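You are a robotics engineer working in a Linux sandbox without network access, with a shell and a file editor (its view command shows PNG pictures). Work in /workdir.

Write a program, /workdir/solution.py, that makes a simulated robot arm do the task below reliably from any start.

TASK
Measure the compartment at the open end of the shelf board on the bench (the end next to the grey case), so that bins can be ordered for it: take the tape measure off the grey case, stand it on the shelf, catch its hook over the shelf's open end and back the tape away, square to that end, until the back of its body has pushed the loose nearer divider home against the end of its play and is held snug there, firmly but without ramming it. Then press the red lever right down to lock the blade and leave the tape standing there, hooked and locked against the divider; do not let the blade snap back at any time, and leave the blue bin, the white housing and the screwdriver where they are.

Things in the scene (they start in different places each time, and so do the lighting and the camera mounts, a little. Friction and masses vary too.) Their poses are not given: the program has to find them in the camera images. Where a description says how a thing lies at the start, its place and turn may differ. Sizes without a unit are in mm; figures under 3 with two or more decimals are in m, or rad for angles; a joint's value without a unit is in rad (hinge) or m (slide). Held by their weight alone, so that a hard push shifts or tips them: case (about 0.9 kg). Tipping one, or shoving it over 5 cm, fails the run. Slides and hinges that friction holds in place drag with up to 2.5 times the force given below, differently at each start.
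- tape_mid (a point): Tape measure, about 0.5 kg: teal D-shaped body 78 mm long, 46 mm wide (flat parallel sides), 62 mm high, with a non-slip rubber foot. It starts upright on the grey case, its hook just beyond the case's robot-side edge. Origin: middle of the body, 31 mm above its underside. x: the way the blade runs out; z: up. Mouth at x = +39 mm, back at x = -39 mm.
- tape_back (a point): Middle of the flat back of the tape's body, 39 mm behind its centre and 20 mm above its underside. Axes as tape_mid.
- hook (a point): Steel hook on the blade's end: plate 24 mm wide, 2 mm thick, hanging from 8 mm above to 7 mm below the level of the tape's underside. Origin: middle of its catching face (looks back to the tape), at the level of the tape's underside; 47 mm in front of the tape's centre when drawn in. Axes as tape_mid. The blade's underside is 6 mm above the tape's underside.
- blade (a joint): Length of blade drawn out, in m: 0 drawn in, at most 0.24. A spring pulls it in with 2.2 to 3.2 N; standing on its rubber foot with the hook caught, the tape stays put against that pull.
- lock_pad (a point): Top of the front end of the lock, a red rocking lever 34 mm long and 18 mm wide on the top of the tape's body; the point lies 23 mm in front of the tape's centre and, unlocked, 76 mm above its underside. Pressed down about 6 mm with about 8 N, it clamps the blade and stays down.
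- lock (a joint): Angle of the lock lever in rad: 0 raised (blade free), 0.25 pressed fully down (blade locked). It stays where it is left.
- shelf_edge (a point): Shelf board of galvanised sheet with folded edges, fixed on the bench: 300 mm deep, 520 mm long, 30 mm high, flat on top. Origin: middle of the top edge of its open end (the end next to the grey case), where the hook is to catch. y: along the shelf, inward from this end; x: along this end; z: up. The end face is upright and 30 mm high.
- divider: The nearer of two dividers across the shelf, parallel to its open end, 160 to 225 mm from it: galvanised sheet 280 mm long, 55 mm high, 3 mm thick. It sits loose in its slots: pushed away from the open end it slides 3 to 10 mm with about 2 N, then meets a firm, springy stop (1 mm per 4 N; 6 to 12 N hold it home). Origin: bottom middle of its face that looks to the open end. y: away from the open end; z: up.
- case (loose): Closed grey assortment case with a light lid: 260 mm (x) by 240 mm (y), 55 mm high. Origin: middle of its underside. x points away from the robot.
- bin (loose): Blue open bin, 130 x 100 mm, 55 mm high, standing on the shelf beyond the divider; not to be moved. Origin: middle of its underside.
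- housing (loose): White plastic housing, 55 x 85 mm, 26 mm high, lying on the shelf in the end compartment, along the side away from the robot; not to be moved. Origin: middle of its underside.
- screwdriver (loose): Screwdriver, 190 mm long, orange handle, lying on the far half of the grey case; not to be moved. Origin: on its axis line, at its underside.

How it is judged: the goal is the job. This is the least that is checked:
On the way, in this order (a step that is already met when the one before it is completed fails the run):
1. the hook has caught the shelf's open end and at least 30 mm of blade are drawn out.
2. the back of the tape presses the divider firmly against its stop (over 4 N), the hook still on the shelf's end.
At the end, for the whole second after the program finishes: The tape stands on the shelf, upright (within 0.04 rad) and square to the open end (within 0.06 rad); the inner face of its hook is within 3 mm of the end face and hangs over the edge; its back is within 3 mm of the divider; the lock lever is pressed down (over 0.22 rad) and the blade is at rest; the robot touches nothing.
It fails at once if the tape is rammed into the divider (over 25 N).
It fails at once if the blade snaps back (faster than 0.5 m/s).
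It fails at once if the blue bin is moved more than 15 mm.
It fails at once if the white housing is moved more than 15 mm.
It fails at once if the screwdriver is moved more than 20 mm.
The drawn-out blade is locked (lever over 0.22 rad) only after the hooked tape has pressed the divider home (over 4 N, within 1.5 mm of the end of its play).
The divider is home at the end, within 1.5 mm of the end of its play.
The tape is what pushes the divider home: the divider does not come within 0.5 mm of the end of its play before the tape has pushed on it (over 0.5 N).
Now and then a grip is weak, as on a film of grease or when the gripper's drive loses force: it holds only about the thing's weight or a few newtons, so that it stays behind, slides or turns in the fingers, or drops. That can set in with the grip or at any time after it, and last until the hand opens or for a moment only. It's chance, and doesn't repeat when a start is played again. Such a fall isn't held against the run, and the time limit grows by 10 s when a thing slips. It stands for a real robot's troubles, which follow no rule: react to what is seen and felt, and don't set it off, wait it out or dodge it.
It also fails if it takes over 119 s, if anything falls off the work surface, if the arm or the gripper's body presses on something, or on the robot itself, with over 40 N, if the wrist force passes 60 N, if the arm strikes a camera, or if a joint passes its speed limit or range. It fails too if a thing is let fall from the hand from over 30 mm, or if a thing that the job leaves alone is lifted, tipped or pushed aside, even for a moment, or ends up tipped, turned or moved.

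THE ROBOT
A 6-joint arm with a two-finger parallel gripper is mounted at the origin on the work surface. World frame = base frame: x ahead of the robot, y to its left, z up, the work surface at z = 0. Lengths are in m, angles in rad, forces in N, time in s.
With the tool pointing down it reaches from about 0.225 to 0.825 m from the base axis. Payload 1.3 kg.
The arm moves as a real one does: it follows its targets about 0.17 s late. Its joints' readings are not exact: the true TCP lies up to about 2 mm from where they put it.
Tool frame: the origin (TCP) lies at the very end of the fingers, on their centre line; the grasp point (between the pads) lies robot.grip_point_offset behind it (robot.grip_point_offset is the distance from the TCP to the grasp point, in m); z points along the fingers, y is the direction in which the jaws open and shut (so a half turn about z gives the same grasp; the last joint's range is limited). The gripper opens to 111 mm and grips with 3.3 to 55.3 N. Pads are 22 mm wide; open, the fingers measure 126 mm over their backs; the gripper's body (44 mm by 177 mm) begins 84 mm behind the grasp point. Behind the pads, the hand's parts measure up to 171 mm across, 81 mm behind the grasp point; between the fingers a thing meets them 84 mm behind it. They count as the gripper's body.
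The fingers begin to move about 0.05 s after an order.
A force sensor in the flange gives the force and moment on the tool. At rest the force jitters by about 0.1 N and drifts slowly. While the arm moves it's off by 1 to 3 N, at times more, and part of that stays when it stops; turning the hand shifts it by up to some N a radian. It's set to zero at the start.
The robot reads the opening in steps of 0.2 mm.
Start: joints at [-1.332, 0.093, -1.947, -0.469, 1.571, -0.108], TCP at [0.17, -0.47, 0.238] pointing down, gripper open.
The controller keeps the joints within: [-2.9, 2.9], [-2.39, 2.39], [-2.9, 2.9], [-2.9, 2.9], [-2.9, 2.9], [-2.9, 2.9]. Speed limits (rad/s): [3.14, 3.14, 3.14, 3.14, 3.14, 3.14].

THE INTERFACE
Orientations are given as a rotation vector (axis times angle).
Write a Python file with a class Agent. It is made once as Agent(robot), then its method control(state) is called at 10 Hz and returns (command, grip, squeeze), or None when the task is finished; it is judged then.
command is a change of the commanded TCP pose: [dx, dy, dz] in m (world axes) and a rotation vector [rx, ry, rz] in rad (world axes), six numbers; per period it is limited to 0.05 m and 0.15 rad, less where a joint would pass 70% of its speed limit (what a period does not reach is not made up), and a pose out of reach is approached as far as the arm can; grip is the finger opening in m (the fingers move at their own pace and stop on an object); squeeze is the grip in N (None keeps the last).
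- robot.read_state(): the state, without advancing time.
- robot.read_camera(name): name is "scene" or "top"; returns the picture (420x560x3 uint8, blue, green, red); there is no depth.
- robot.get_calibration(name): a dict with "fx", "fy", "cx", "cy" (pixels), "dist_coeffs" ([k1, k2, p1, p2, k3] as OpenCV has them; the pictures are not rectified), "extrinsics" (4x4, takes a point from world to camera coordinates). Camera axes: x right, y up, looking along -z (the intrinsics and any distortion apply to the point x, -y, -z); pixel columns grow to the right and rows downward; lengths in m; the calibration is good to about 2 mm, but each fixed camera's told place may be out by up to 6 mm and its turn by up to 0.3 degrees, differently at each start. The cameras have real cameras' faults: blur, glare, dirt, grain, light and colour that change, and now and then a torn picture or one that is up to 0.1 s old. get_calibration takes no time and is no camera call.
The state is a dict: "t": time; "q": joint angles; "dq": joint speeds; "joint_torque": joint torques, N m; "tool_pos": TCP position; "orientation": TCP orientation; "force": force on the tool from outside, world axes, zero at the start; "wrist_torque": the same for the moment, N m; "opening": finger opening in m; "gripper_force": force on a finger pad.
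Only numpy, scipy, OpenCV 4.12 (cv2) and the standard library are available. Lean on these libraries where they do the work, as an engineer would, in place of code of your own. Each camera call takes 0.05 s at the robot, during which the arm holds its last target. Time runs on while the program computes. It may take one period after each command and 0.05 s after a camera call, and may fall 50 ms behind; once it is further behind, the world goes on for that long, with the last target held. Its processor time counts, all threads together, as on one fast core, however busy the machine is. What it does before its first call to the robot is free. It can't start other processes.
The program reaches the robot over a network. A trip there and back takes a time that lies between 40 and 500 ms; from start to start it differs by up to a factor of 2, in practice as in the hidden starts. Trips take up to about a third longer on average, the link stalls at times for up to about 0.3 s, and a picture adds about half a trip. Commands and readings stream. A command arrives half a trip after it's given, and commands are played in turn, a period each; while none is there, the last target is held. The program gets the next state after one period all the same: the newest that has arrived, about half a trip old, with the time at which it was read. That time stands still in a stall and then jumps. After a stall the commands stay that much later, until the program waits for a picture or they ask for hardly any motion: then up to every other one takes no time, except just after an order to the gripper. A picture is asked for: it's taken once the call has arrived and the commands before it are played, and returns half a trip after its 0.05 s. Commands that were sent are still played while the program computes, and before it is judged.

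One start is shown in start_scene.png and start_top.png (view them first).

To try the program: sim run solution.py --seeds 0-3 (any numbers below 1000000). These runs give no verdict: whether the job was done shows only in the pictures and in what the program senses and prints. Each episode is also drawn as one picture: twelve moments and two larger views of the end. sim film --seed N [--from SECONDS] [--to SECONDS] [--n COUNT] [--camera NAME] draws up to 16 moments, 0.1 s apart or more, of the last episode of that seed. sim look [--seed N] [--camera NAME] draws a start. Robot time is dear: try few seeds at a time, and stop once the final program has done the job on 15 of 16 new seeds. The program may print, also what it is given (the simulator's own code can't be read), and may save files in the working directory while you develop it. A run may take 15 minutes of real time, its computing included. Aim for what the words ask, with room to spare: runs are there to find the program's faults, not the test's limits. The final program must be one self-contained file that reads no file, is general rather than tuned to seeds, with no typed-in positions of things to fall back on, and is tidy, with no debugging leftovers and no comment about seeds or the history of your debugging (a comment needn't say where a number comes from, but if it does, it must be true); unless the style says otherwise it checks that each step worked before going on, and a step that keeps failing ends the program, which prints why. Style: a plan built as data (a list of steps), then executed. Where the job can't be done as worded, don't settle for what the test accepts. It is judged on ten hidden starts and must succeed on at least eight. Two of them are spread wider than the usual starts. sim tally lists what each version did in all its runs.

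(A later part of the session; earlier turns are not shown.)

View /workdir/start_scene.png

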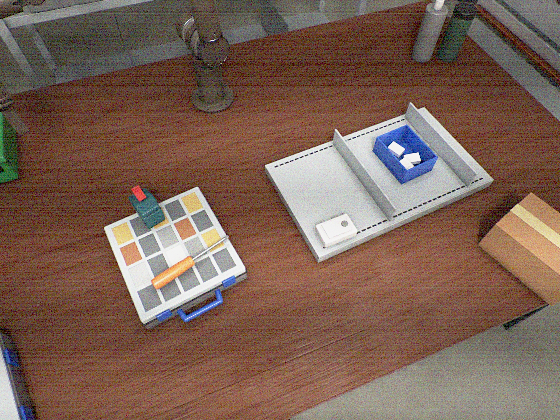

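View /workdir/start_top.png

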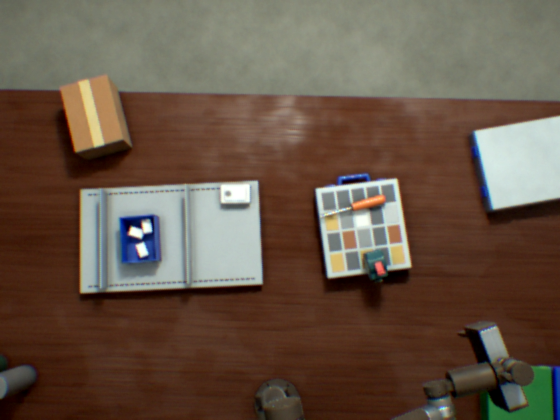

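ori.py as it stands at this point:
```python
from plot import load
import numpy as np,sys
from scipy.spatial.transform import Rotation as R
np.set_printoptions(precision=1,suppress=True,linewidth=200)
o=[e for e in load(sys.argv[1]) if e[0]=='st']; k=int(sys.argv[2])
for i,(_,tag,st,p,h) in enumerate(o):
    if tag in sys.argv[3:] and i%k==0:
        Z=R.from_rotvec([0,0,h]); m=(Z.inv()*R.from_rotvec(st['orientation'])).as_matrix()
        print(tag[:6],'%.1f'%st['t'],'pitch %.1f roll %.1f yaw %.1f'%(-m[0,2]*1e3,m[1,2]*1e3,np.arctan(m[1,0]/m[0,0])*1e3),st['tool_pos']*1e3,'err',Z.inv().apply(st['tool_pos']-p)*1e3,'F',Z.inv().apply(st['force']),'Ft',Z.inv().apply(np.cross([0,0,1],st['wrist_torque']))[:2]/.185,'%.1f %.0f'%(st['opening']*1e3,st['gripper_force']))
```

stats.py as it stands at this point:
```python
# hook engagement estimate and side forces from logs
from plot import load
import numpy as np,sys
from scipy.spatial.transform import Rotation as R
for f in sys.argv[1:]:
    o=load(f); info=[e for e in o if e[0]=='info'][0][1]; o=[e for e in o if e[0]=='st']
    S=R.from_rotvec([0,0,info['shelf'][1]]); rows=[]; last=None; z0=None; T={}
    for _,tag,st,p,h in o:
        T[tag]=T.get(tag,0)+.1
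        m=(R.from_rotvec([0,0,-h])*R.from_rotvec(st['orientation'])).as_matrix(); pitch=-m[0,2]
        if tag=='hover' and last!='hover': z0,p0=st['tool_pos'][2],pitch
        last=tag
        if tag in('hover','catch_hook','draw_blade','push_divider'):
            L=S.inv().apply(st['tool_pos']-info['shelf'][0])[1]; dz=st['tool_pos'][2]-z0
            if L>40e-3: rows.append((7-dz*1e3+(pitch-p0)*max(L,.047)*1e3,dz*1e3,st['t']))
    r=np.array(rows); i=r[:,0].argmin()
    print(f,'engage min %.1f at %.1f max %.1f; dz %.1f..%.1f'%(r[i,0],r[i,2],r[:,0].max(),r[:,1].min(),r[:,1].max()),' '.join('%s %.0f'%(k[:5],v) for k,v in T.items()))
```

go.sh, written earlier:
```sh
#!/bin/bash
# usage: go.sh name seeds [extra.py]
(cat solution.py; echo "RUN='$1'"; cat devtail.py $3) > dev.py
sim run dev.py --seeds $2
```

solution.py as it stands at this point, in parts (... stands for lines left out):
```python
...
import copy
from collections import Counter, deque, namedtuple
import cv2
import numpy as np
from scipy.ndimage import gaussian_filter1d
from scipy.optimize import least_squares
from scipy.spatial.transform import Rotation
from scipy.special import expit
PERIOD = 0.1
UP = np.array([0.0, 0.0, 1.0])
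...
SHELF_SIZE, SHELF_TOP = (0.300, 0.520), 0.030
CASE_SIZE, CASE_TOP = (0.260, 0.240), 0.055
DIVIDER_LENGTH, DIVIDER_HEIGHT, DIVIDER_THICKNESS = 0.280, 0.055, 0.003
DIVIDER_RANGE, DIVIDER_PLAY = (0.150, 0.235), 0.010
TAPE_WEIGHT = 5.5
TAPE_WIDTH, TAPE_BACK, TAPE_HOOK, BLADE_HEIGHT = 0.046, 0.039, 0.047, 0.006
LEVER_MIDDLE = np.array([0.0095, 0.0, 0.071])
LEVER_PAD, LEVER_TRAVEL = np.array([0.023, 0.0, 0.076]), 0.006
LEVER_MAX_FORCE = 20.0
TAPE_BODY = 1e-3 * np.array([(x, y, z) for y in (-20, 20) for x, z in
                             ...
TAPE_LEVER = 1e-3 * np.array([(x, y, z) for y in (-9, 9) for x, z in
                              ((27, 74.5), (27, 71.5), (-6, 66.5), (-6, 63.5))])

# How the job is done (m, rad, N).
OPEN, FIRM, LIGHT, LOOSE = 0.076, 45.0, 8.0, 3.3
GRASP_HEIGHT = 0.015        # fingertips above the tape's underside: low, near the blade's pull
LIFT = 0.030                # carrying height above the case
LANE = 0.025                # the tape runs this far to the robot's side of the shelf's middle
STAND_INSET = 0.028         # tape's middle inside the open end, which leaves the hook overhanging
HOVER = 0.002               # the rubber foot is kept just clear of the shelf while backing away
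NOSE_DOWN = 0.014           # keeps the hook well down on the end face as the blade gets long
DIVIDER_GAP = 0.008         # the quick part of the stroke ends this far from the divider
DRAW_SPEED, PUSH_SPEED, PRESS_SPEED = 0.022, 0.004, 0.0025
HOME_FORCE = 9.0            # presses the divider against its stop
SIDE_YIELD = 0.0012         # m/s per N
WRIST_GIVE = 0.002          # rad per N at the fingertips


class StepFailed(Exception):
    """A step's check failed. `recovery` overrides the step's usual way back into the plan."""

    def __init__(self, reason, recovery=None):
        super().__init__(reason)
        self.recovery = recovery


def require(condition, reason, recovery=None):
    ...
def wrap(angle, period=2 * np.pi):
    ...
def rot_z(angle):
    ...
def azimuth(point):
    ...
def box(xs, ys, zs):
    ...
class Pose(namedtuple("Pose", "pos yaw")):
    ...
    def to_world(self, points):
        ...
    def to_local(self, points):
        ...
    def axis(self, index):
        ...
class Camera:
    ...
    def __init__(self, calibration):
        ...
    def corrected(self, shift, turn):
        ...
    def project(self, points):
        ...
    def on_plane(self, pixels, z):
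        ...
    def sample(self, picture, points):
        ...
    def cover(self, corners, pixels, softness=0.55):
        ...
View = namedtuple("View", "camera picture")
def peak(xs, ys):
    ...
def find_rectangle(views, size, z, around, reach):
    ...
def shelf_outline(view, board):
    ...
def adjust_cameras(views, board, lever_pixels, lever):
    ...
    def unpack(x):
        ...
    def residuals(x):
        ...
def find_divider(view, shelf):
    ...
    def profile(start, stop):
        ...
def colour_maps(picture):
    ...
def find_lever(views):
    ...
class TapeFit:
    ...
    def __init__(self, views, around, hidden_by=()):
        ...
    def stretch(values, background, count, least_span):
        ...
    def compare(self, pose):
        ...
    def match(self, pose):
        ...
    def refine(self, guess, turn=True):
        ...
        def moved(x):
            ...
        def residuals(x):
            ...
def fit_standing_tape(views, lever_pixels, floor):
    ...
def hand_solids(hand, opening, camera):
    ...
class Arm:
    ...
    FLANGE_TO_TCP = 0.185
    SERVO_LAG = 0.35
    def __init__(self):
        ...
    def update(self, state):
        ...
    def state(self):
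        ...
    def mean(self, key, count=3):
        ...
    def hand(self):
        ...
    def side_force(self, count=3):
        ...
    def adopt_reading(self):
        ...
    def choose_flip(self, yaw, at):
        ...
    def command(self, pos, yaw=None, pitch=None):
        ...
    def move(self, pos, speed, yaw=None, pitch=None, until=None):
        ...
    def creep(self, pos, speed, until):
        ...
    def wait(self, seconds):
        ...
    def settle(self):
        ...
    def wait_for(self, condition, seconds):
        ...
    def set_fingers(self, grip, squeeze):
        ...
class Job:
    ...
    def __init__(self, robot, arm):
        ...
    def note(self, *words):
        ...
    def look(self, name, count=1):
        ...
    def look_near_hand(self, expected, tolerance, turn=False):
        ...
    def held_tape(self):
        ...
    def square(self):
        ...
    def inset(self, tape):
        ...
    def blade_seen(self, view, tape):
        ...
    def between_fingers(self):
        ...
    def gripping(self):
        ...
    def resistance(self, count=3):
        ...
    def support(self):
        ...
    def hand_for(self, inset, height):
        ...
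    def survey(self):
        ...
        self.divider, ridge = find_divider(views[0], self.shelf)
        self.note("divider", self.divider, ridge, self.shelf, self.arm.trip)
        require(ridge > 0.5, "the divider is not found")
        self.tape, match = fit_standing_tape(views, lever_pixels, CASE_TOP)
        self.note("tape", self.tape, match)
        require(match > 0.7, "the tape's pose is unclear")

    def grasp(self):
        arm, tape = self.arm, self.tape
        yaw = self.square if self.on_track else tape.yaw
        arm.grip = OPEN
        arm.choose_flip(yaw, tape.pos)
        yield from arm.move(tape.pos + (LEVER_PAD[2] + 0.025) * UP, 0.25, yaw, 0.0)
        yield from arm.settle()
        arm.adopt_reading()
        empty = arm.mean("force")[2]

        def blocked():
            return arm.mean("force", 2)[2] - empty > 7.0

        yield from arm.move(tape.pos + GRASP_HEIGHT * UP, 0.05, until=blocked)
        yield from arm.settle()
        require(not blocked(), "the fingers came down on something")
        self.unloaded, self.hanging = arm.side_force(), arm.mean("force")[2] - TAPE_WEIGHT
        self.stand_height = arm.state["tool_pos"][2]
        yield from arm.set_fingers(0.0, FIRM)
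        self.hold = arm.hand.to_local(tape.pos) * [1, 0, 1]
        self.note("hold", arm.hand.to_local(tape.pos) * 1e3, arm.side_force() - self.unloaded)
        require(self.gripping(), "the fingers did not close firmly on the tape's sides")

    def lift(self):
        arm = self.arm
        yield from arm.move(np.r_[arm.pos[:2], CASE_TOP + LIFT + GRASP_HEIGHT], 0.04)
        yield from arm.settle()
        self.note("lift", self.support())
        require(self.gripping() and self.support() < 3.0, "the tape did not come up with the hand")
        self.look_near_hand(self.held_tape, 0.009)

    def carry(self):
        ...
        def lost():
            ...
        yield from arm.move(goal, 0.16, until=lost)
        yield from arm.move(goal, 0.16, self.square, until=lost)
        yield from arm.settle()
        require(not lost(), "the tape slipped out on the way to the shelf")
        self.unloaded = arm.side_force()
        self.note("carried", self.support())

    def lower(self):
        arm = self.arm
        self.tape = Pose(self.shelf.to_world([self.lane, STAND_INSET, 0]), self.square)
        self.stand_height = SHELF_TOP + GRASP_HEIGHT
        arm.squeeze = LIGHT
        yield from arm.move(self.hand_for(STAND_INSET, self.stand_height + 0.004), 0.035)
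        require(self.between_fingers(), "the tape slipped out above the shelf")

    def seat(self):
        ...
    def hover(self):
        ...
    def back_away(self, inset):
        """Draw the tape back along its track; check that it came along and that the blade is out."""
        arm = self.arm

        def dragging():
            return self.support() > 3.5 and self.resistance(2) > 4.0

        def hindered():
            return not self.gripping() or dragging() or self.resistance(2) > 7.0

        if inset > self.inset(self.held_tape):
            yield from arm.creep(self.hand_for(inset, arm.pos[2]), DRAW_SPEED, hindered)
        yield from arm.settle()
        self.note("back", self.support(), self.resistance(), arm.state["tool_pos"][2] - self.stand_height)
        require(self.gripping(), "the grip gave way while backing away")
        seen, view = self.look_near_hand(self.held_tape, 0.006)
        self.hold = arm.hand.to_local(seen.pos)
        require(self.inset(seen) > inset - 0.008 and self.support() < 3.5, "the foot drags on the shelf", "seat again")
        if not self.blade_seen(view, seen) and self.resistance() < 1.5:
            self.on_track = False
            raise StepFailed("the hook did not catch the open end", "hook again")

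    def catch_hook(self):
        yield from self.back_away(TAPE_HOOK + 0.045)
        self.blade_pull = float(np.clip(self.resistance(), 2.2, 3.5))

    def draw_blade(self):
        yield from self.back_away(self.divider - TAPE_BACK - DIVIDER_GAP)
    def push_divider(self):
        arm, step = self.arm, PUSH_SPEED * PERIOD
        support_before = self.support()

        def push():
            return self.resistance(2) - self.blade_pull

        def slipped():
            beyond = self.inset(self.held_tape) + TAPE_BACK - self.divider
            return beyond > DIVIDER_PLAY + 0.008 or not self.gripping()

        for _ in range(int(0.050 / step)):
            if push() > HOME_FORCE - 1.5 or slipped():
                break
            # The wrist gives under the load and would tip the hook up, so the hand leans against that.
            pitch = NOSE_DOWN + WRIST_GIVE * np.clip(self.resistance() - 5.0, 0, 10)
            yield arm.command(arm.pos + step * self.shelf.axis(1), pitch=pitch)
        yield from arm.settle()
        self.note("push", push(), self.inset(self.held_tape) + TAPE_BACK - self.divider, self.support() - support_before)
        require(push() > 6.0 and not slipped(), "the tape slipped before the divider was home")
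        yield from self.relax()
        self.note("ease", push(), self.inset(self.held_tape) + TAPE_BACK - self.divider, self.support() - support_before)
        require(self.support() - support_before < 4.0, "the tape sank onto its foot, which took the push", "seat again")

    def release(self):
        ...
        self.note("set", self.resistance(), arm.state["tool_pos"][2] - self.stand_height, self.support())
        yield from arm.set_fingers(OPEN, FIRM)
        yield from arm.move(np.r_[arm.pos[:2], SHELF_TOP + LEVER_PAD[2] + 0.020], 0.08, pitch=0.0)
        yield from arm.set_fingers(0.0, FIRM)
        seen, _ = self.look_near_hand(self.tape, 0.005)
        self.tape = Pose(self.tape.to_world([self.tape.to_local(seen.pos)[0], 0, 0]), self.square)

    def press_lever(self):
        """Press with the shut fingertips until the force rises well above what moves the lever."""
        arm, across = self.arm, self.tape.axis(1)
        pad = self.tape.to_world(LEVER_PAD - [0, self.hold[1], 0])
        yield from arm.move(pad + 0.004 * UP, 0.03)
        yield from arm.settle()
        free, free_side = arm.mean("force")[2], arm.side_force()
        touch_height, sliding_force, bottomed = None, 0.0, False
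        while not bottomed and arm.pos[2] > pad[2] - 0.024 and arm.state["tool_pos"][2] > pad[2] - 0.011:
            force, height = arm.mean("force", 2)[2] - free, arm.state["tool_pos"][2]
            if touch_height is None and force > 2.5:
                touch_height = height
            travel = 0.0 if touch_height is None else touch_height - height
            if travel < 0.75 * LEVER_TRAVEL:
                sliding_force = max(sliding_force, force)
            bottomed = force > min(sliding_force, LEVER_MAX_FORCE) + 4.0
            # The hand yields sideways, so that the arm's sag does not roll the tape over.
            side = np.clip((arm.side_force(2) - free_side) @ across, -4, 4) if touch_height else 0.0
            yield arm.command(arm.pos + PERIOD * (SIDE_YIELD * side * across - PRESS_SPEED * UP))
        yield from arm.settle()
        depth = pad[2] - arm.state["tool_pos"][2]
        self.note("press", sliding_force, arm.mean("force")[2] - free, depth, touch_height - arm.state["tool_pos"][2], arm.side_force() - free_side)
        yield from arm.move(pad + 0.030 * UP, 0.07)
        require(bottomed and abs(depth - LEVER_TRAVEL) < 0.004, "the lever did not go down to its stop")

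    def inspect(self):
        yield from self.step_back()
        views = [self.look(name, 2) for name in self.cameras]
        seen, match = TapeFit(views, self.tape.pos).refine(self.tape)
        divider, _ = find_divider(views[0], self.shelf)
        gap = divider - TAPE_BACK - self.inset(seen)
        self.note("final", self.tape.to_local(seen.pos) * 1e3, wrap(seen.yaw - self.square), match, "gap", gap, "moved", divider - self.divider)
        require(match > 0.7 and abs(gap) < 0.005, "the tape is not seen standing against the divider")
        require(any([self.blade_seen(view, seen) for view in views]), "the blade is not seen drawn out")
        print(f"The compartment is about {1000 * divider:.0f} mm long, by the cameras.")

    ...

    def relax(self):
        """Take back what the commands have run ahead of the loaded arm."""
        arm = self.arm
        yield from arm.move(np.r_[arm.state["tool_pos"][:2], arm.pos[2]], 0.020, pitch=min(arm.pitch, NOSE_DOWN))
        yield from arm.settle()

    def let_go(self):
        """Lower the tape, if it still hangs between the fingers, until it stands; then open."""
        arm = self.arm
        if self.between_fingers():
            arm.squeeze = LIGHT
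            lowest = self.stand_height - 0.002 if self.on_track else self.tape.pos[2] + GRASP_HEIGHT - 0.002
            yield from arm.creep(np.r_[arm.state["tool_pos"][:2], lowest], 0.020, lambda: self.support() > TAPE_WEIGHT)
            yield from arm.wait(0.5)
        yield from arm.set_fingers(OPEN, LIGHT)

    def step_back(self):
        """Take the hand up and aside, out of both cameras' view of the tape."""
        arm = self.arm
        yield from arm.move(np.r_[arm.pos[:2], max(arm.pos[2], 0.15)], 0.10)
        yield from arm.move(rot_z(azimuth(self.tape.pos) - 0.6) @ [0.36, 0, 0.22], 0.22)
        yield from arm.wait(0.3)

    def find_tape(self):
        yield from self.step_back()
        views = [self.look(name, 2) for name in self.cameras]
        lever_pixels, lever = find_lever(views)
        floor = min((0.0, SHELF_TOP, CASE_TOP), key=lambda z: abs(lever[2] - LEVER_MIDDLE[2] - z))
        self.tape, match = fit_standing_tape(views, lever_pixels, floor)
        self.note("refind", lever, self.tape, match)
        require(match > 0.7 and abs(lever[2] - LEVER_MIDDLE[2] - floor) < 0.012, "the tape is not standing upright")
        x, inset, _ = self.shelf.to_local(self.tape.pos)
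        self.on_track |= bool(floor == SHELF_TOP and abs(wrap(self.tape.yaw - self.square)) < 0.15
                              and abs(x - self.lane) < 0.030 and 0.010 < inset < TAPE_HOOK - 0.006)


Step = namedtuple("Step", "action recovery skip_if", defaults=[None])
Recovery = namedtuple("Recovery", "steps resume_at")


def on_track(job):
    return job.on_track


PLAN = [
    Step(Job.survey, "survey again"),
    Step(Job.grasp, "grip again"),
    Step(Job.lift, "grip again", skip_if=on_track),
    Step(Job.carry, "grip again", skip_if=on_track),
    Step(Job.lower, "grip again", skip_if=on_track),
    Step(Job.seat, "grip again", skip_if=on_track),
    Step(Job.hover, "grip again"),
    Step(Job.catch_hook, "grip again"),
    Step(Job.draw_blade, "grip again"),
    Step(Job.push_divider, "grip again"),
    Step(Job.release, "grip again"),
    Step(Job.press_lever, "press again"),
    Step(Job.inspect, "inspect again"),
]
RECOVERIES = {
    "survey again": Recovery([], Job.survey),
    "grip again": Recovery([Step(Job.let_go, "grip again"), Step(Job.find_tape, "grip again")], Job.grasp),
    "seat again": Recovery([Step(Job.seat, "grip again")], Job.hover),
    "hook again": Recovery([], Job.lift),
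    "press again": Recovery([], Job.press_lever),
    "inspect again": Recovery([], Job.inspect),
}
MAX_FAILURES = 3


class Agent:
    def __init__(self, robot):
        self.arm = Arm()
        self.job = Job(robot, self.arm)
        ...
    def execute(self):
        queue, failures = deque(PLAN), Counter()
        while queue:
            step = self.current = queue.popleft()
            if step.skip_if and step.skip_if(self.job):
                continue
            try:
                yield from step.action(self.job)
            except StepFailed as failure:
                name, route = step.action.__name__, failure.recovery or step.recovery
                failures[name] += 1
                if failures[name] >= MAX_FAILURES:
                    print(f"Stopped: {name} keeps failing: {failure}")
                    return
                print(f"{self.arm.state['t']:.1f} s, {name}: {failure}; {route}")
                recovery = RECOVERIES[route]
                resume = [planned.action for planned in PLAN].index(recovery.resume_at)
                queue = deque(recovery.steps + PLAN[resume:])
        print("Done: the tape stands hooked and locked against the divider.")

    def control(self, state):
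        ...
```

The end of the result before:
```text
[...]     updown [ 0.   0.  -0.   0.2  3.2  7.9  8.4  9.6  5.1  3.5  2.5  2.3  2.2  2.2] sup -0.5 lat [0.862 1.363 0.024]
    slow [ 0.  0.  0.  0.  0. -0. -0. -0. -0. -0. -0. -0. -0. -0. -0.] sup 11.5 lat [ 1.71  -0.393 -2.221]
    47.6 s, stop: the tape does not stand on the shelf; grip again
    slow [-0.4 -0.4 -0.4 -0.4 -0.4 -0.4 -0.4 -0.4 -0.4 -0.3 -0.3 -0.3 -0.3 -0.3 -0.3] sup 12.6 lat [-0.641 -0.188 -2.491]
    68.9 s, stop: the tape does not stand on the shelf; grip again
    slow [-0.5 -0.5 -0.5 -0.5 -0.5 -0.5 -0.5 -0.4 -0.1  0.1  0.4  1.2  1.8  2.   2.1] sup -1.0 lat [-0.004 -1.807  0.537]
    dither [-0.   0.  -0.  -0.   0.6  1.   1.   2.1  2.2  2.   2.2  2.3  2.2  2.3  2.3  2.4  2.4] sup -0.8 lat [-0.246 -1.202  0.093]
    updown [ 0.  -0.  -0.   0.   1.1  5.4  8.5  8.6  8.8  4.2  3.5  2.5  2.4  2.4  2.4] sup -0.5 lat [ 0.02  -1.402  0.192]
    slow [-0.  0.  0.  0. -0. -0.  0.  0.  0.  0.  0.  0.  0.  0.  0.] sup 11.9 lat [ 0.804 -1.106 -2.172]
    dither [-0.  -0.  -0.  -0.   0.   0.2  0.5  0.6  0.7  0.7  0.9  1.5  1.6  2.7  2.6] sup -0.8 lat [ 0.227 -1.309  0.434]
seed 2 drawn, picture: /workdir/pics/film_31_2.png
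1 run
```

```bash
cd /workdir; python3 ori.py log/e_9463.pkl 2 press_lever release | tail -78
```

```text
releas 61.6 pitch 5.1 roll -0.7 yaw -4.4 [537.7 142.5  47.2] err [0.8 0.2 3.4] F [-0.4 -6.3 -1.6] Ft [ 8.7 -3.5] 45.7 45
releas 61.8 pitch 4.2 roll -0.2 yaw -3.6 [538.1 142.4  46.4] err [0.9 0.6 2.6] F [-0.7 -5.2 -1. ] Ft [ 8.2 -2.6] 45.7 45
releas 62.0 pitch 3.0 roll 0.9 yaw -2.9 [538.4 142.4  45.8] err [1.  0.9 1.9] F [-0.9 -8.6  3.6] Ft [ 7.9 -6.2] 45.7 45
releas 62.2 pitch 2.9 roll 1.1 yaw -3.0 [538.4 142.4  45.8] err [1.  0.9 1.9] F [-1.4 -9.3  4. ] Ft [ 7.8 -6.7] 45.7 45
releas 62.4 pitch 2.9 roll 1.1 yaw -3.0 [538.4 142.4  45.8] err [1.  0.9 1.9] F [-1.  -9.2  3.7] Ft [ 7.8 -6.8] 45.7 45
releas 62.6 pitch 37.0 roll 7.8 yaw -10.9 [538.6 154.3  47.4] err [-10.7   2.6   3.6] F [-9.  -2.8 -0.1] Ft [-0.2  0. ] 52.2 0
releas 62.8 pitch 21.1 roll 7.0 yaw -0.1 [539.5 148.6  46.5] err [-4.9  2.8  2.7] F [-8.8 -3.6 -0.2] Ft [-0.3 -0. ] 74.9 0
releas 63.0 pitch 13.9 roll 5.9 yaw 5.5 [539.  148.8  45.8] err [-5.2  2.3  2. ] F [-8.6 -3.1 -0.3] Ft [-0.2 -0.1] 76.0 0
releas 63.2 pitch 16.0 roll 3.9 yaw 6.3 [538.  149.2  45.1] err [-5.8  1.4  1.3] F [-9.5 -3.4  0.1] Ft [-0.3 -0.1] 76.0 0
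releas 63.4 pitch 9.0 roll 1.8 yaw 0.2 [538.  144.   44.3] err [-0.6  0.7  0.5] F [-9.4 -3.3  0.2] Ft [-0.3 -0.1] 76.0 0
releas 63.7 pitch 8.9 roll 1.2 yaw -0.7 [537.9 143.4  44.1] err [-0.   0.5  0.3] F [-8.9 -3.4  0. ] Ft [-0.3 -0.1] 76.0 0
releas 63.8 pitch 8.8 roll 1.1 yaw -0.7 [537.8 143.3  44. ] err [ 0.1  0.4 -6.3] F [-9.  -3.   0.2] Ft [-0.3 -0. ] 76.0 0
releas 64.1 pitch 8.8 roll 1.0 yaw -0.7 [537.8 143.2  44. ] err [  0.1   0.4 -23.8] F [-8.8 -3.   0.1] Ft [-0.2 -0.1] 76.0 0
releas 64.2 pitch 8.8 roll 1.0 yaw -0.7 [537.8 143.2  44. ] err [  0.1   0.4 -46.7] F [-8.8 -3.2  0.4] Ft [-0.3 -0.1] 76.0 0
releas 64.5 pitch 8.8 roll -1.5 yaw -0.8 [537.3 143.1  43.7] err [  0.1  -0.1 -68.1] F [-8.5 -2.4  0.9] Ft [-0.3  0.1] 76.0 0
releas 64.7 pitch 6.7 roll -12.2 yaw -0.8 [533.7 142.2  50.5] err [  0.6  -3.8 -73.8] F [-9.4 -2.7 -1.3] Ft [-0.2 -0.2] 76.0 0
releas 64.8 pitch 5.0 roll -4.6 yaw -0.7 [536.2 142.2  71.5] err [  1.   -1.4 -54.5] F [-10.4  -3.3   1.1] Ft [-0.3 -0. ] 76.0 0
releas 65.0 pitch 3.0 roll -2.7 yaw -1.5 [536.7 141.8  95.5] err [  1.4  -0.9 -30.5] F [-8.7 -3.7  0.4] Ft [-0.3 -0.1] 76.0 0
releas 65.2 pitch 1.4 roll -1.4 yaw -2.5 [537.2 141.5 113.3] err [  1.7  -0.4 -12.7] F [-8.8 -3.3  0.1] Ft [-0.3 -0.1] 76.0 0
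releas 65.5 pitch 0.4 roll -0.5 yaw -1.1 [537.4 142.5 124.2] err [ 0.8 -0.1 -1.8] F [-9.  -3.7 -0.1] Ft [-0.3 -0.1] 71.6 0
releas 65.7 pitch 0.2 roll -0.9 yaw -0.1 [537.3 143.1 125.5] err [ 0.2 -0.2 -0.5] F [-9.1 -4.2  0.2] Ft [-0.3 -0.1] 41.7 0
releas 65.8 pitch 0.1 roll -0.6 yaw 0.2 [537.3 143.3 125.7] err [ 0.  -0.1 -0.3] F [-9.4 -4.4  0. ] Ft [-0.3 -0.1] 18.1 0
releas 66.1 pitch 0.1 roll -0.2 yaw 0.2 [537.4 143.3 126. ] err [-0.  0. -0.] F [-8.7 -3.8 -0.4] Ft [-0.3 -0.1] 0.4 0
press_ 66.2 pitch 0.1 roll -0.1 yaw 0.2 [537.5 143.3 126. ] err [-0.6  0.1  0.3] F [-8.5 -3.7 -0.1] Ft [-0.3 -0.1] 0.4 0
press_ 67.2 pitch 0.1 roll -0.0 yaw 0.2 [537.5 143.3 126. ] err [-4.8 -0.1  2.8] F [-8.7 -4.1 -0. ] Ft [-0.3 -0.2] 0.4 0
press_ 67.4 pitch 0.1 roll -0.0 yaw 0.2 [537.5 143.3 126. ] err [-11.8  -0.3   6.9] F [-8.6 -3.8 -0.4] Ft [-0.3 -0.2] 0.4 0
press_ 67.6 pitch 0.1 roll -0.0 yaw 0.2 [537.5 143.3 126. ] err [-19.4  -0.5  11.4] F [-8.4 -4.3 -0.1] Ft [-0.3 -0.1] 0.4 0
press_ 67.8 pitch 0.2 roll -0.0 yaw 2.2 [537.5 143.3 126. ] err [-25.2  -0.7  14.8] F [-8.9 -3.9 -0.5] Ft [-0.3 -0.1] 0.4 0
press_ 68.0 pitch 10.3 roll 8.2 yaw 4.0 [539.8 142.7 127.4] err [-26.4   1.5  17.4] F [-9.2 -3.5  0.4] Ft [-0.4 -0.2] 0.4 0
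press_ 68.2 pitch 0.9 roll 5.7 yaw 0.8 [541.2 129.3 120.3] err [-13.    1.1  10.3] F [-9.2 -3.3  1. ] Ft [-0.4 -0.1] 0.4 0
press_ 68.5 pitch -0.0 roll 1.6 yaw -0.2 [541.5 121.6 114.1] err [-5.4  0.4  4.1] F [-9.  -3.   0.5] Ft [-0.3 -0.1] 0.4 0
press_ 68.6 pitch -3.8 roll 0.2 yaw -0.4 [542.  116.6 111.1] err [-0.3  0.2  1.1] F [-9.  -3.5  0.6] Ft [-0.4 -0.1] 0.4 0
press_ 68.9 pitch -3.3 roll 0.1 yaw -0.1 [542.2 115.5 110.2] err [0.8 0.2 0.2] F [-8.8 -4.6  0.4] Ft [-0.4 -0.1] 0.4 0
press_ 68.9 pitch -2.5 roll 0.1 yaw 0.0 [542.1 115.7 110.1] err [0.6 0.2 0.1] F [-9.  -4.1  0.5] Ft [-0.3 -0.1] 0.4 0
press_ 69.3 pitch -0.5 roll 0.0 yaw 0.1 [542.  116.1 110. ] err [0.2 0.1 0. ] F [-8.5 -4.1  1.1] Ft [-0.4 -0.1] 0.4 0
press_ 69.4 pitch -0.3 roll 0.1 yaw 0.1 [542.  116.2 110. ] err [0.1 0.1 0.5] F [-8.3 -4.2  1.2] Ft [-0.4 -0.1] 0.4 0
press_ 69.6 pitch 0.0 roll 0.0 yaw 0.1 [542.  116.2 110. ] err [0.1 0.1 1. ] F [-8.1 -4.2  1. ] Ft [-0.4 -0.1] 0.4 0
press_ 69.8 pitch 0.1 roll 0.0 yaw 0.1 [542.  116.3 110. ] err [0.  0.1 1.5] F [-8.3 -4.1  0.8] Ft [-0.4 -0.1] 0.4 0
press_ 70.0 pitch 0.1 roll 0.0 yaw 0.1 [542.  116.3 110. ] err [0.  0.1 2. ] F [-8.3 -4.2  1. ] Ft [-0.4 -0.1] 0.4 0
press_ 70.3 pitch 0.2 roll -0.6 yaw 0.1 [541.8 116.3 109.1] err [ 0.  -0.1  1.6] F [-8.8 -3.5  0.8] Ft [-0.4 -0.1] 0.4 0
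press_ 70.4 pitch 0.1 roll -0.3 yaw 0.1 [541.9 116.2 108.7] err [0.  0.  1.7] F [-8.7 -3.7  0.1] Ft [-0.3 -0.1] 0.4 0
press_ 70.7 pitch 0.1 roll -0.1 yaw 0.1 [542.  116.3 108.3] err [0.  0.1 1.8] F [-8.9 -3.3  0.3] Ft [-0.3 -0.1] 0.4 0
press_ 70.8 pitch 0.1 roll 0.0 yaw 0.1 [542.  116.3 107.9] err [0.  0.1 1.9] F [-8.6 -3.1  0.4] Ft [-0.3 -0.1] 0.4 0
press_ 71.0 pitch 0.1 roll 0.0 yaw 0.1 [542.  116.2 107.4] err [0.1 0.1 1.9] F [-9.2 -2.9  0.6] Ft [-0.3 -0.1] 0.4 0
press_ 71.2 pitch 0.1 roll 0.1 yaw 0.1 [542.  116.2 107.1] err [0.1 0.1 2.1] F [-8.9 -3.1  0.3] Ft [-0.3 -0.1] 0.4 0
press_ 71.5 pitch 0.1 roll 0.0 yaw 0.1 [542.  116.3 106.4] err [0.  0.1 1.9] F [-8.9 -3.4 -0.3] Ft [-0.3 -0.1] 0.4 0
press_ 71.7 pitch 0.1 roll 0.2 yaw 0.1 [542.1 116.3 106. ] err [0.  0.2 2. ] F [-8.7 -2.9  0.5] Ft [-0.3 -0.3] 0.4 0
press_ 71.9 pitch -0.1 roll 0.9 yaw -1.1 [542.2 116.3 105.8] err [0.1 0.3 2.3] F [-8.7 -3.6  2. ] Ft [-0.3 -1.3] 0.4 1
press_ 72.0 pitch -0.2 roll 1.8 yaw -6.7 [542.4 116.3 105.7] err [0.1 0.5 2.7] F [-9.2 -4.7  3.5] Ft [-0.2 -1.9] 0.4 2
press_ 72.3 pitch -0.5 roll 3.2 yaw -2.6 [542.8 116.3 105.6] err [0.1 1.4 3.1] F [-8.6 -5.9  6.4] Ft [-0.1 -2.8] 0.4 3
press_ 72.4 pitch -0.7 roll 4.4 yaw -2.6 [543.1 116.3 105.6] err [0.2 2.5 3.6] F [-8.9 -6.1  7.1] Ft [ 0.  -3.3] 0.4 3
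press_ 72.7 pitch -1.0 roll 5.8 yaw -2.7 [543.5 116.2 105.6] err [0.3 3.6 4.1] F [-9.  -6.2  8.1] Ft [ 0.1 -3.6] 0.4 4
press_ 72.9 pitch -1.4 roll 5.9 yaw -2.8 [543.3 116.1 105.1] err [0.4 4.3 4.1] F [-8.2 -6.3  8.9] Ft [ 0.3 -3.6] 0.4 4
press_ 73.1 pitch -1.6 roll 6.3 yaw -2.9 [542.9 115.9 104.7] err [0.5 4.7 4.2] F [-8.3 -6.3  8.6] Ft [ 0.4 -3.3] 0.4 4
press_ 73.2 pitch -1.5 roll 6.8 yaw -3.0 [542.5 115.8 104.3] err [0.6 4.9 4.3] F [-8.4 -6.3  8.3] Ft [ 0.4 -2.8] 0.4 4
press_ 73.5 pitch -1.4 roll 8.1 yaw -3.1 [542.2 115.7 104. ] err [0.7 5.2 4.5] F [-8.9 -5.2  7.7] Ft [ 0.4 -1.9] 0.4 4
press_ 73.7 pitch -1.2 roll 10.0 yaw -3.2 [542.2 115.6 103.8] err [0.7 5.4 4.8] F [-9.  -3.9  7.7] Ft [ 0.3 -0.7] 0.4 4
press_ 73.9 pitch -1.0 roll 12.0 yaw -3.0 [542.1 115.5 103.7] err [0.8 5.3 5.2] F [-8.7 -2.7  7.2] Ft [0.2 0.5] 0.4 4
press_ 74.0 pitch -0.9 roll 13.3 yaw 4.9 [542.  115.5 103.6] err [0.8 5.  5.6] F [-9.3 -2.5  7.5] Ft [0.1 1.2] 0.4 4
press_ 74.2 pitch -0.8 roll 14.6 yaw 9.7 [541.9 115.4 103.5] err [0.9 4.5 6. ] F [-8.9 -2.   7.4] Ft [0.1 1.7] 0.4 4
press_ 74.4 pitch -0.8 roll 15.4 yaw 11.3 [541.9 115.4 103.4] err [0.9 4.1 6.4] F [-9.2 -1.6  7.7] Ft [0.1 1.8] 0.4 4
press_ 74.6 pitch -0.8 roll 16.1 yaw 11.6 [541.9 115.4 103.4] err [0.9 3.6 6.9] F [-8.5 -1.7  7.1] Ft [0.1 1.8] 0.4 4
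press_ 74.8 pitch -1.0 roll 15.9 yaw 11.3 [541.9 115.2 102.9] err [1.1 3.3 6.9] F [-8.5 -2.1  8.1] Ft [0.1 1.4] 0.4 4
press_ 75.1 pitch -0.6 roll 14.7 yaw 10.5 [542.  114.9 101.8] err [1.4 3.  6.3] F [-9.  -1.9  8.1] Ft [-0.   1.3] 0.4 4
press_ 75.2 pitch -0.7 roll 13.9 yaw 10.2 [542.  114.7 101.1] err [1.6 2.6 6.1] F [-9.  -2.   7.2] Ft [0.1 1.3] 0.4 4
press_ 75.4 pitch -0.6 roll 12.9 yaw 9.7 [542.1 114.4 100.2] err [1.9 2.3 5.7] F [-8.6 -2.   7.8] Ft [0.  1.2] 0.4 4
press_ 75.6 pitch -0.7 roll 12.2 yaw 9.4 [542.1 114.3  99.6] err [2.  2.1 5.6] F [-9.1 -2.2  8.5] Ft [0. 1.] 0.4 4
press_ 75.8 pitch -0.8 roll 11.7 yaw 7.5 [542.2 114.1  99. ] err [2.2 1.9 5.5] F [-9.7 -3.   8.3] Ft [0.1 0.4] 0.4 4
press_ 76.1 pitch -0.9 roll 11.4 yaw 2.5 [542.3 114.   98.3] err [2.3 2.  5.3] F [-8.8 -4.5  9.8] Ft [ 0.1 -1. ] 0.4 5
press_ 76.2 pitch -0.9 roll 11.4 yaw 2.4 [542.3 114.   98.2] err [2.3 2.5 5.7] F [-8.6 -5.9 11.4] Ft [ 0.1 -2.6] 0.4 6
press_ 76.4 pitch -1.1 roll 11.9 yaw 2.5 [542.5 114.   98.1] err [2.4 3.5 6.1] F [-8.2 -8.2 14.4] Ft [ 0.1 -5.2] 0.4 7
press_ 76.7 pitch -1.2 roll 12.8 yaw 2.5 [542.8 114.   98.1] err [2.4 3.8 6.1] F [-8.5 -9.  15.9] Ft [ 0.2 -6.7] 0.4 8
press_ 76.8 pitch -1.4 roll 13.9 yaw 2.6 [543.  114.   98.2] err [2.4 4.1 6.2] F [-8.3 -9.7 16.6] Ft [ 0.2 -7.3] 0.4 8
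press_ 77.1 pitch -1.5 roll 15.4 yaw 2.7 [543.4 114.   98.3] err [2.5 4.4 6.3] F [ -8.1 -10.4  16.3] Ft [ 0.2 -7.5] 0.4 8
press_ 77.2 pitch -1.6 roll 16.3 yaw 2.8 [543.5 114.   98.3] err [2.5 4.5 6.3] F [ -8.3 -10.1  15.8] Ft [ 0.2 -7.4] 0.4 8
press_ 77.5 pitch -1.6 roll 16.4 yaw 2.8 [543.6 114.   98.3] err [ 2.5  4.  -1.9] F [ -8.4 -10.   15.6] Ft [ 0.2 -7.4] 0.4 8
press_ 77.6 pitch -1.6 roll 16.5 yaw 2.8 [543.6 114.   98.3] err [  2.5   2.6 -20.6] F [ -8.4 -10.3  16. ] Ft [ 0.3 -7.3] 0.4 8
press_ 77.8 pitch -1.6 roll 16.5 yaw 2.8 [543.6 114.   98.3] err [  2.5   1.5 -35.5] F [-7.8 -9.8 15.8] Ft [ 0.2 -7.4] 0.4 8
```

```bash
cd /workdir; python3 - <<'E'
s=open('solution.py').read()
def rep(a,b):
    global s
    assert a in s,a
    s=s.replace(a,b)
def between(a,b,new):
    global s
    i=s.index(a); j=s.index(b,i); s=s[:i]+new+s[j:]
rep("STAND_INSET = 0.028","STAND_INSET = 0.026")
rep("HOVER = 0.002 ","HOVER = 0.0024")
rep("0.022, 0.004, 0.0025","0.020, 0.004, 0.002")
between("SIDE_YIELD =","\n\nclass StepFailed",'''
# How the arm gives way.
WRIST_GIVE = 0.002          # rad of tilt per N of side force at the fingertips
OUTWARD_GIVE = 0.0003       # m away from the base per N of upward force
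SHOULDER_SAG = 0.0012       # m that the hand sinks while the shoulder reverses to draw it inward
''')
between("    def grasp(self)","    def lift(self)",'''    def reach(self):
        arm, tape = self.arm, self.tape
        yaw = self.square if self.on_track else tape.yaw
        arm.grip = OPEN
        arm.choose_flip(yaw, tape.pos)
        yield from arm.move(tape.pos + (LEVER_PAD[2] + 0.025) * UP, 0.25, yaw, 0.0)
        yield from arm.settle()
        arm.adopt_reading()
        empty = arm.mean("force")[2]

        def blocked():
            return arm.mean("force", 2)[2] - empty > 7.0

        yield from arm.move(tape.pos + GRASP_HEIGHT * UP, 0.05, until=blocked)
        yield from arm.settle()
        require(not blocked(), "the fingers came down on something")

    def grasp(self):
        arm = self.arm
        self.unloaded, self.hanging = arm.side_force(), arm.mean("force")[2] - TAPE_WEIGHT
        yield from arm.set_fingers(0.0, FIRM)
        self.stand_height = arm.state["tool_pos"][2]
        self.hold = arm.hand.to_local(self.tape.pos) * [1, 0, 1]
        self.note("hold", arm.hand.to_local(self.tape.pos) * 1e3, arm.side_force() - self.unloaded)
        require(self.gripping(), "the fingers did not close firmly on the tape's sides")

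''')
rep('''        self.look_near_hand(self.held_tape, 0.009)
''','''        seen, _ = self.look_near_hand(self.held_tape, 0.009)
        # The jaws centre the tape, so a sideways offset in the picture is the cameras' own error.
        error = self.held_tape.to_local(seen.pos)[1] * seen.axis(1)
        self.cameras = {name: camera.corrected(-error, np.zeros(3)) for name, camera in self.cameras.items()}
        self.shelf, self.case = (Pose(pose.pos - error, pose.yaw) for pose in (self.shelf, self.case))
''')
between("    def lower(self)","    def catch_hook",'''    def stand(self):
        """Set the tape down in a slack grip, which limits the force and lets its foot lie flat."""
        arm = self.arm
        self.tape = Pose(self.shelf.to_world([self.lane, STAND_INSET, 0]), self.square)
        arm.squeeze = LIGHT
        yield from arm.move(self.hand_for(STAND_INSET, SHELF_TOP + GRASP_HEIGHT + 0.004), 0.035)
        arm.squeeze = LOOSE
        yield from arm.move(self.hand_for(STAND_INSET, SHELF_TOP + GRASP_HEIGHT - 0.003), 0.007)
        yield from arm.settle()
        self.note("seat", self.support())
        require(self.support() > 2.5, "the tape does not stand on the shelf")
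        yield from arm.set_fingers(0.0, FIRM)
        require(self.gripping(), "the grip on the standing tape is weak")
        self.stand_height = arm.state["tool_pos"][2]
        self.hold[2] = SHELF_TOP - self.stand_height
        seen, _ = self.look_near_hand(self.held_tape, 0.013)
        self.hold = arm.hand.to_local(seen.pos)
        self.note("hold", self.hold * 1e3, self.inset(seen))
        require(self.inset(seen) < TAPE_HOOK - 0.005, "the hook does not overhang the open end")

    def hover(self):
        """Raise the foot just clear. The joints stick when they reverse, so this takes some extra lift."""
        arm = self.arm
        self.on_track = True
        self.lane, inset, _ = self.shelf.to_local(self.held_tape.pos)
        hook_is_free = inset < TAPE_HOOK - 0.005
        for extra in [0.006] if hook_is_free else [0.0, 0.001, 0.002]:
            yield from arm.move(np.r_[arm.pos[:2], self.stand_height + HOVER + extra], 0.015, self.square, NOSE_DOWN)
            if (yield from arm.wait_for(lambda: self.support() < 2.0, 2.0)):
                break
        yield from arm.move(np.r_[arm.pos[:2], self.stand_height + HOVER], 0.008)
        if hook_is_free:
            yield from arm.settle()
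        self.note("hover", extra, self.support(), self.resistance(), arm.state["tool_pos"][2] - self.stand_height)
        require(self.gripping() and self.support() < 3.0, "the tape did not come up with the hand")

    def back_away(self, goal):
        """Draw the tape back along its track; check that it came along and that the blade is out."""
        arm, strained = self.arm, 0
        start = self.shelf.to_local(arm.pos + rot_z(arm.yaw) @ self.hold)[1]
        for inset in np.arange(start, goal, DRAW_SPEED * PERIOD)[1:]:
            strained = strained + 1 if self.support() > 3.5 or self.resistance() > 6.5 else 0
            if strained > 4 or not self.gripping():
                break
            point = self.hand_for(inset, self.stand_height + HOVER)
            inward = -point[:2] @ self.shelf.axis(1)[:2] / np.linalg.norm(point[:2])
            yield arm.command(point + SHOULDER_SAG * np.clip(inward / 0.04, -0.3, 1) * UP)
        yield from arm.settle()
        self.note("back", self.support(), self.resistance(), arm.state["tool_pos"][2] - self.stand_height)
        require(self.gripping(), "the grip gave way while backing away")
        seen, view = self.look_near_hand(self.held_tape, 0.006)
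        self.hold = arm.hand.to_local(seen.pos)
        require(self.inset(seen) > goal - 0.010 and self.support() < 3.5, "the tape's foot drags on the shelf")
        if not self.blade_seen(view, seen) and self.resistance() < 1.5:
            self.on_track = False
            raise StepFailed("the hook did not catch the open end", "hook again")

''')
rep(', "seat again")',')')
between("    def press_lever","    def inspect",'''    def press_lever(self):
        """Press with the shut fingertips until the force rises well above what moves the lever."""
        arm = self.arm
        pad = self.tape.to_world(LEVER_PAD - [0, self.hold[1], 0])
        outward = rot_z(azimuth(pad))[:, 0]
        yield from arm.move(pad + 0.0035 * UP, 0.03)
        yield from arm.settle()
        free, free_side = arm.mean("force")[2], arm.side_force()
        touch_height, sliding_force, bottomed = None, 0.0, False
        for depth in np.arange(-0.0035, 0.024, PRESS_SPEED * PERIOD):
            force, height = arm.mean("force", 2)[2] - free, arm.state["tool_pos"][2]
            if touch_height is None and force > 2.5:
                touch_height = height
            if touch_height is None or touch_height - height < 0.75 * LEVER_TRAVEL:
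                sliding_force = max(sliding_force, force)
            bottomed = force > min(sliding_force, LEVER_MAX_FORCE) + 3.5
            if bottomed or height < pad[2] - LEVER_TRAVEL - 0.005:
                break
            yield arm.command(pad - depth * UP - OUTWARD_GIVE * max(force, 0) * outward)
        yield from arm.settle()
        depth = pad[2] - arm.state["tool_pos"][2]
        self.note("press", sliding_force, arm.mean("force")[2] - free, depth, touch_height - arm.state["tool_pos"][2], arm.side_force() - free_side, arm.state["tool_pos"] - pad)
        yield from arm.move(pad + 0.030 * UP, 0.07)
        require(bottomed and abs(depth - LEVER_TRAVEL) < 0.004, "the lever did not go down to its stop")

''')
between("    def let_go","    def step_back",'''    def let_go(self):
        """Lower the tape, if it still hangs between the fingers, until it stands; then open."""
        arm = self.arm
        if self.between_fingers():
            yield from self.relax()
            arm.squeeze = LIGHT
            lowest = self.stand_height if self.on_track else self.tape.pos[2] + GRASP_HEIGHT
            yield from arm.creep(np.r_[arm.pos[:2], lowest - 0.002], 0.020, lambda: self.support() > TAPE_WEIGHT)
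            yield from arm.wait(0.5)
        yield from arm.set_fingers(OPEN, LIGHT)

    def recentre(self):
        """Move the open fingers along the track to the middle of the tape that stands between them."""
        arm = self.arm
        expected = Pose(np.r_[self.held_tape.pos[:2], SHELF_TOP], self.square)
        view = self.look("scene", 2)
        fit = TapeFit([view], expected.to_world([0.015, 0, 0]), hand_solids(arm.hand, arm.state["opening"], view.camera))
        guesses = [Pose(expected.to_world([along, 0, 0]), self.square) for along in np.arange(-0.010, 0.046, 0.005)]
        seen, match = fit.refine(max(guesses, key=fit.match), turn=False)
        along, across, _ = expected.to_local(seen.pos)
        self.note("recentre", along, across, match)
        require(match > 0.7 and abs(across) < 0.008, "the tape is not seen between the fingers")
        self.tape = Pose(np.r_[arm.hand.to_world([self.hold[0] + along, 0, 0])[:2], SHELF_TOP], self.square)
        yield from arm.move(np.r_[self.tape.pos[:2], SHELF_TOP + GRASP_HEIGHT - 0.002], 0.03, pitch=0.0)
        yield from arm.settle()

''')
between("PLAN = [","MAX_FAILURES",'''PLAN = [
    Step(Job.survey, "survey again"),
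    Step(Job.reach, "pick again"),
    Step(Job.grasp, "pick again"),
    Step(Job.lift, "pick again", skip_if=on_track),
    Step(Job.carry, "pick again", skip_if=on_track),
    Step(Job.stand, "pick again", skip_if=on_track),
    Step(Job.hover, "grip again"),
    Step(Job.catch_hook, "grip again"),
    Step(Job.draw_blade, "grip again"),
    Step(Job.push_divider, "grip again"),
    Step(Job.release, "pick again"),
    Step(Job.press_lever, "press again"),
    Step(Job.inspect, "inspect again"),
]
RECOVERIES = {
    "survey again": Recovery([], Job.survey),
    "pick again": Recovery([Step(Job.let_go, "pick again"), Step(Job.find_tape, "pick again")], Job.reach),
    "grip again": Recovery([Step(Job.let_go, "pick again"), Step(Job.recentre, "pick again")], Job.grasp),
    "hook again": Recovery([], Job.lift),
    "press again": Recovery([], Job.press_lever),
    "inspect again": Recovery([], Job.inspect),
}
''')
open('solution.py','w').write(s)
E
./go.sh f 2,4,5,6 > f.txt; cat f.txt | grep -v ' case \| board '; python3 stats.py log/f_*.pkl
```

```text
seed 2: ran (64.64 s, 0.63 s of it while the program computed)
  peaks (forces smoothed over 0.04 s; joint_speed as a share of its limit): {'wrist_N': 14.52, 'joint_speed': 0.54}
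  printed:
    log/f_5621.pkl
      2.9 divider 0.2002 7.0065 Pose(pos=array([ 0.568, -0.128,  0.03 ]), yaw=np.float64(-0.12290784888797339)) 0.2778
      2.9 tape Pose(pos=array([ 0.513, -0.282,  0.055]), yaw=np.float64(3.058260471581055)) 0.943
      10.0 hold [ -0.804  -2.594 -15.22 ] [-0.157 -1.403  0.   ]
      11.8 lift -1.289
      12.4 near 2.5495 -3.0159 0.0 0.9522
      16.4 carried -0.5693
      19.7 seat 10.638
      20.9 near -0.8543 -0.5116 0.0 0.9746
      20.9 hold [ -1.659  -0.515 -14.072] 0.0259
      23.8 hover 0.006 -0.0815 0.2345 0.0032
      27.9 back 0.8879 3.7023 0.0022
      28.4 near 2.0475 0.3384 0.0 0.9282
      28.4 blade 0.0982 -0.002 0.0158
      32.5 back 0.1894 4.1793 0.0019
      33.1 near -0.3936 0.4193 0.0 0.9271
      33.1 blade 0.1007 -0.002 0.0194
      41.0 push 8.9165 0.0103 2.3754
      42.3 ease 7.0792 0.0096 2.4514
      43.1 set 10.1051 0.0003 3.5938
      47.6 near -0.4602 1.2744 0.0 0.9713
      58.3 press 8.0256 13.638 0.0079 0.0076 [-6.231 -0.04   0.   ] [ 0.    -0.002 -0.008]
      63.2 final [2.163 1.738 0.   ] 0.046 0.9388 gap 0.002 moved 0.0095
      63.2 blade 0.0602 0.006 0.0195
      63.2 blade 0.1347 -0.002 0.0221
    The compartment is about 210 mm long, by the cameras.
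    Done: the tape stands hooked and locked against the divider.
    end t=61.2
seed 4: ran (59.44 s, 0.61 s of it while the program computed)
  peaks (forces smoothed over 0.04 s; joint_speed as a share of its limit): {'wrist_N': 12.76, 'joint_speed': 0.55}
  printed:
    log/f_1191.pkl
      2.5 divider 0.1827 4.4043 Pose(pos=array([ 0.596, -0.044,  0.03 ]), yaw=np.float64(-0.1294972098561865)) 0.25
      2.5 tape Pose(pos=array([ 0.469, -0.243,  0.055]), yaw=np.float64(3.186560918587922)) 0.9388
      8.8 hold [  0.308  -0.465 -15.121] [-0.116 -0.517  0.   ]
      10.7 lift -0.3288
      11.2 near 1.0631 -0.6308 0.0 0.9087
      15.7 carried 0.0436
      18.9 seat 11.1552
      19.9 near -4.5232 -5.2398 0.0 0.9278
      19.9 hold [ -4.21   -5.249 -14.132] 0.0308
      22.6 hover 0.006 -0.0544 -0.0362 0.0032
      26.4 back 0.8585 3.3969 0.0021
      26.9 near 0.2478 -0.3383 0.0 0.9206
      26.9 blade 0.0743 0.012 0.0083
      29.8 back 0.172 3.8136 0.0021
      30.2 near -0.4125 0.2125 0.0 0.9356
      30.2 blade 0.0861 0.012 0.0088
      37.5 push 8.7063 0.0096 3.5846
      38.6 ease 7.1599 0.0092 3.6835
      39.5 set 10.0361 0.0002 4.3182
      43.8 near 0.6558 0.2457 0.0 0.9523
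      53.3 press 4.1461 9.6891 0.008 0.0076 [-1.323 -5.116  0.   ] [-0.    -0.001 -0.008]
      58.0 final [1.55  0.919 0.   ] 0.0393 0.9223 gap 0.0008 moved 0.0075
      58.0 blade 0.0745 0.006 0.0141
      58.0 blade 0.1105 0.0 0.0387
    The compartment is about 190 mm long, by the cameras.
    Done: the tape stands hooked and locked against the divider.
    end t=56.2
seed 5: ran (89.2 s, 0.3 s of it while the program computed)
  peaks (forces smoothed over 0.04 s; joint_speed as a share of its limit): {'wrist_N': 16.18, 'joint_speed': 0.56}
  printed:
    log/f_4702.pkl
      4.1 divider 0.1816 6.1737 Pose(pos=array([ 0.472, -0.037,  0.03 ]), yaw=np.float64(-0.0668662670851334)) 0.4194
      4.1 tape Pose(pos=array([ 0.412, -0.402,  0.055]), yaw=np.float64(3.417455342060391)) 0.952
      11.5 hold [  0.067   0.15  -15.   ] [-0.887  1.098  0.   ]
      13.6 lift -0.8942
      14.4 near 0.6385 0.4844 0.0 0.8734
      19.8 carried 0.6143
      23.2 seat 10.7717
      24.8 near -3.6204 -3.4262 0.0 0.867
      24.8 hold [ -3.555  -3.433 -13.265] 0.0287
      28.0 hover 0.006 0.1367 0.0521 0.0025
      32.2 back 1.6122 3.5215 0.0022
      32.9 near 0.6933 1.1287 0.0 0.8827
      32.9 blade 0.0911 -0.006 0.0276
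      36.0 back -0.2724 2.7782 0.002
      36.8 near 0.2958 1.0537 0.0 0.8597
      36.8 blade 0.1202 -0.008 0.0149
      45.4 push 9.092 0.0115 4.9436
      46.7 ease 6.7719 0.0106 4.0457
    46.7 s, push_divider: the tape sank onto its foot, which took the push; grip again
      51.6 recentre 0.0032 -0.0009 0.9098
      54.5 hold [ -0.222  -0.255 -13.123] [0.161 0.    0.   ]
      55.6 hover 0.0 -0.0246 2.8662 0.0019
      56.5 back -0.5959 2.5816 0.0025
      57.2 near 0.5946 -2.5537 0.0 0.9181
      57.2 blade 0.119 0.008 0.0118
      58.0 back -0.3025 2.7067 0.0025
      58.8 near -0.9557 -0.0302 0.0 0.9076
      58.8 blade 0.1234 0.004 0.015
      63.4 push 9.6134 0.0122 3.7202
      64.8 ease 6.8108 0.0111 3.8587
      66.8 set 7.9433 0.0021 3.9652
      71.6 near 2.6299 -0.2629 0.0 0.916
      82.1 press 6.8228 14.9009 0.0076 0.0075 [-7.645 -1.432  0.   ] [ 0.001 -0.002 -0.008]
      87.7 final [1.564 0.203 0.   ] 0.0452 0.9012 gap 0.0024 moved 0.0091
      87.7 blade 0.0506 0.006 0.0075
      87.7 blade 0.1272 -0.004 -0.1289
    The compartment is about 191 mm long, by the cameras.
    Done: the tape stands hooked and locked against the divider.
    end t=84.6
seed 6: ran (63.54 s, 0.38 s of it while the program computed)
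  peaks (forces smoothed over 0.04 s; joint_speed as a share of its limit): {'wrist_N': 14.95, 'joint_speed': 0.45}
  printed:
    log/f_6272.pkl
      2.7 divider 0.1964 2.6839 Pose(pos=array([ 0.578, -0.06 ,  0.03 ]), yaw=np.float64(-0.03322094935022172)) 0.2528
      2.7 tape Pose(pos=array([ 0.497, -0.482,  0.055]), yaw=np.float64(3.5701859522042314)) 0.9403
      9.3 hold [ -0.027   0.579 -14.619] [-1.578  1.718  0.   ]
      11.2 lift -0.6908
      11.7 near 0.8615 2.1351 0.0 0.8778
      16.7 carried -0.5706
      19.9 seat 11.1956
      21.1 near -3.1326 -1.1068 0.0 0.8427
      21.1 hold [ -3.159  -1.103 -14.04 ] 0.0281
      23.8 hover 0.006 0.2332 0.2881 0.0033
      27.6 back 0.0354 3.0991 0.0015
      28.1 near 0.9563 -0.4227 0.0 0.9116
      28.1 blade 0.0724 0.01 0.0359
      31.8 back 0.4067 4.1306 0.002
      32.2 near -0.2077 -0.4289 0.0 0.8986
      32.2 blade 0.0624 0.012 0.0385
      40.1 push 8.5528 0.0091 3.1838
      41.3 ease 6.5602 0.0084 2.2318
      42.1 set 9.0877 0.0003 2.7148
      46.6 near 0.3335 -0.388 0.0 0.9374
      57.6 press 8.2684 13.2389 0.0079 0.0075 [-6.469 -0.868  0.   ] [-0.    -0.003 -0.008]
      62.1 final [0.55 0.1  0.  ] 0.0357 0.9135 gap 0.0001 moved 0.0074
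      62.1 blade 0.0402 0.006 0.0124
      62.1 blade 0.1027 0.002 0.0016
    The compartment is about 204 mm long, by the cameras.
    Done: the tape stands hooked and locked against the divider.
    end t=60.4
seed 2 drawn, picture: /workdir/pics/film_35_2.png
seed 4 drawn, picture: /workdir/pics/film_35_4.png
seed 5 drawn, picture: /workdir/pics/film_35_5.png
seed 6 drawn, picture: /workdir/pics/film_35_6.png
4 run
log/f_1191.pkl engage min 5.6 at 23.9 max 7.5; dz 1.6..2.3 surve 0 reach 5 grasp 1 lift 2 carry 4 stand 4 hover 3 catch 4 draw_ 3 push_ 8 relea 5 press 10 inspe 2
log/f_4702.pkl engage min 3.4 at 63.4 max 7.2; dz -0.0..3.1 surve 0 reach 6 grasp 2 lift 2 carry 5 stand 4 hover 4 catch 5 draw_ 4 push_ 16 let_g 4 recen 2 relea 6 press 11 inspe 2
log/f_5621.pkl engage min 5.4 at 26.7 max 8.4; dz 1.7..3.0 surve 0 reach 5 grasp 1 lift 2 carry 4 stand 4 hover 3 catch 4 draw_ 4 push_ 9 relea 5 press 11 inspe 2
log/f_6272.pkl engage min 5.2 at 25.2 max 7.9; dz 1.1..2.6 surve 0 reach 5 grasp 1 lift 2 carry 5 stand 4 hover 3 catch 4 draw_ 4 push_ 9 relea 5 press 12 inspe 2
```

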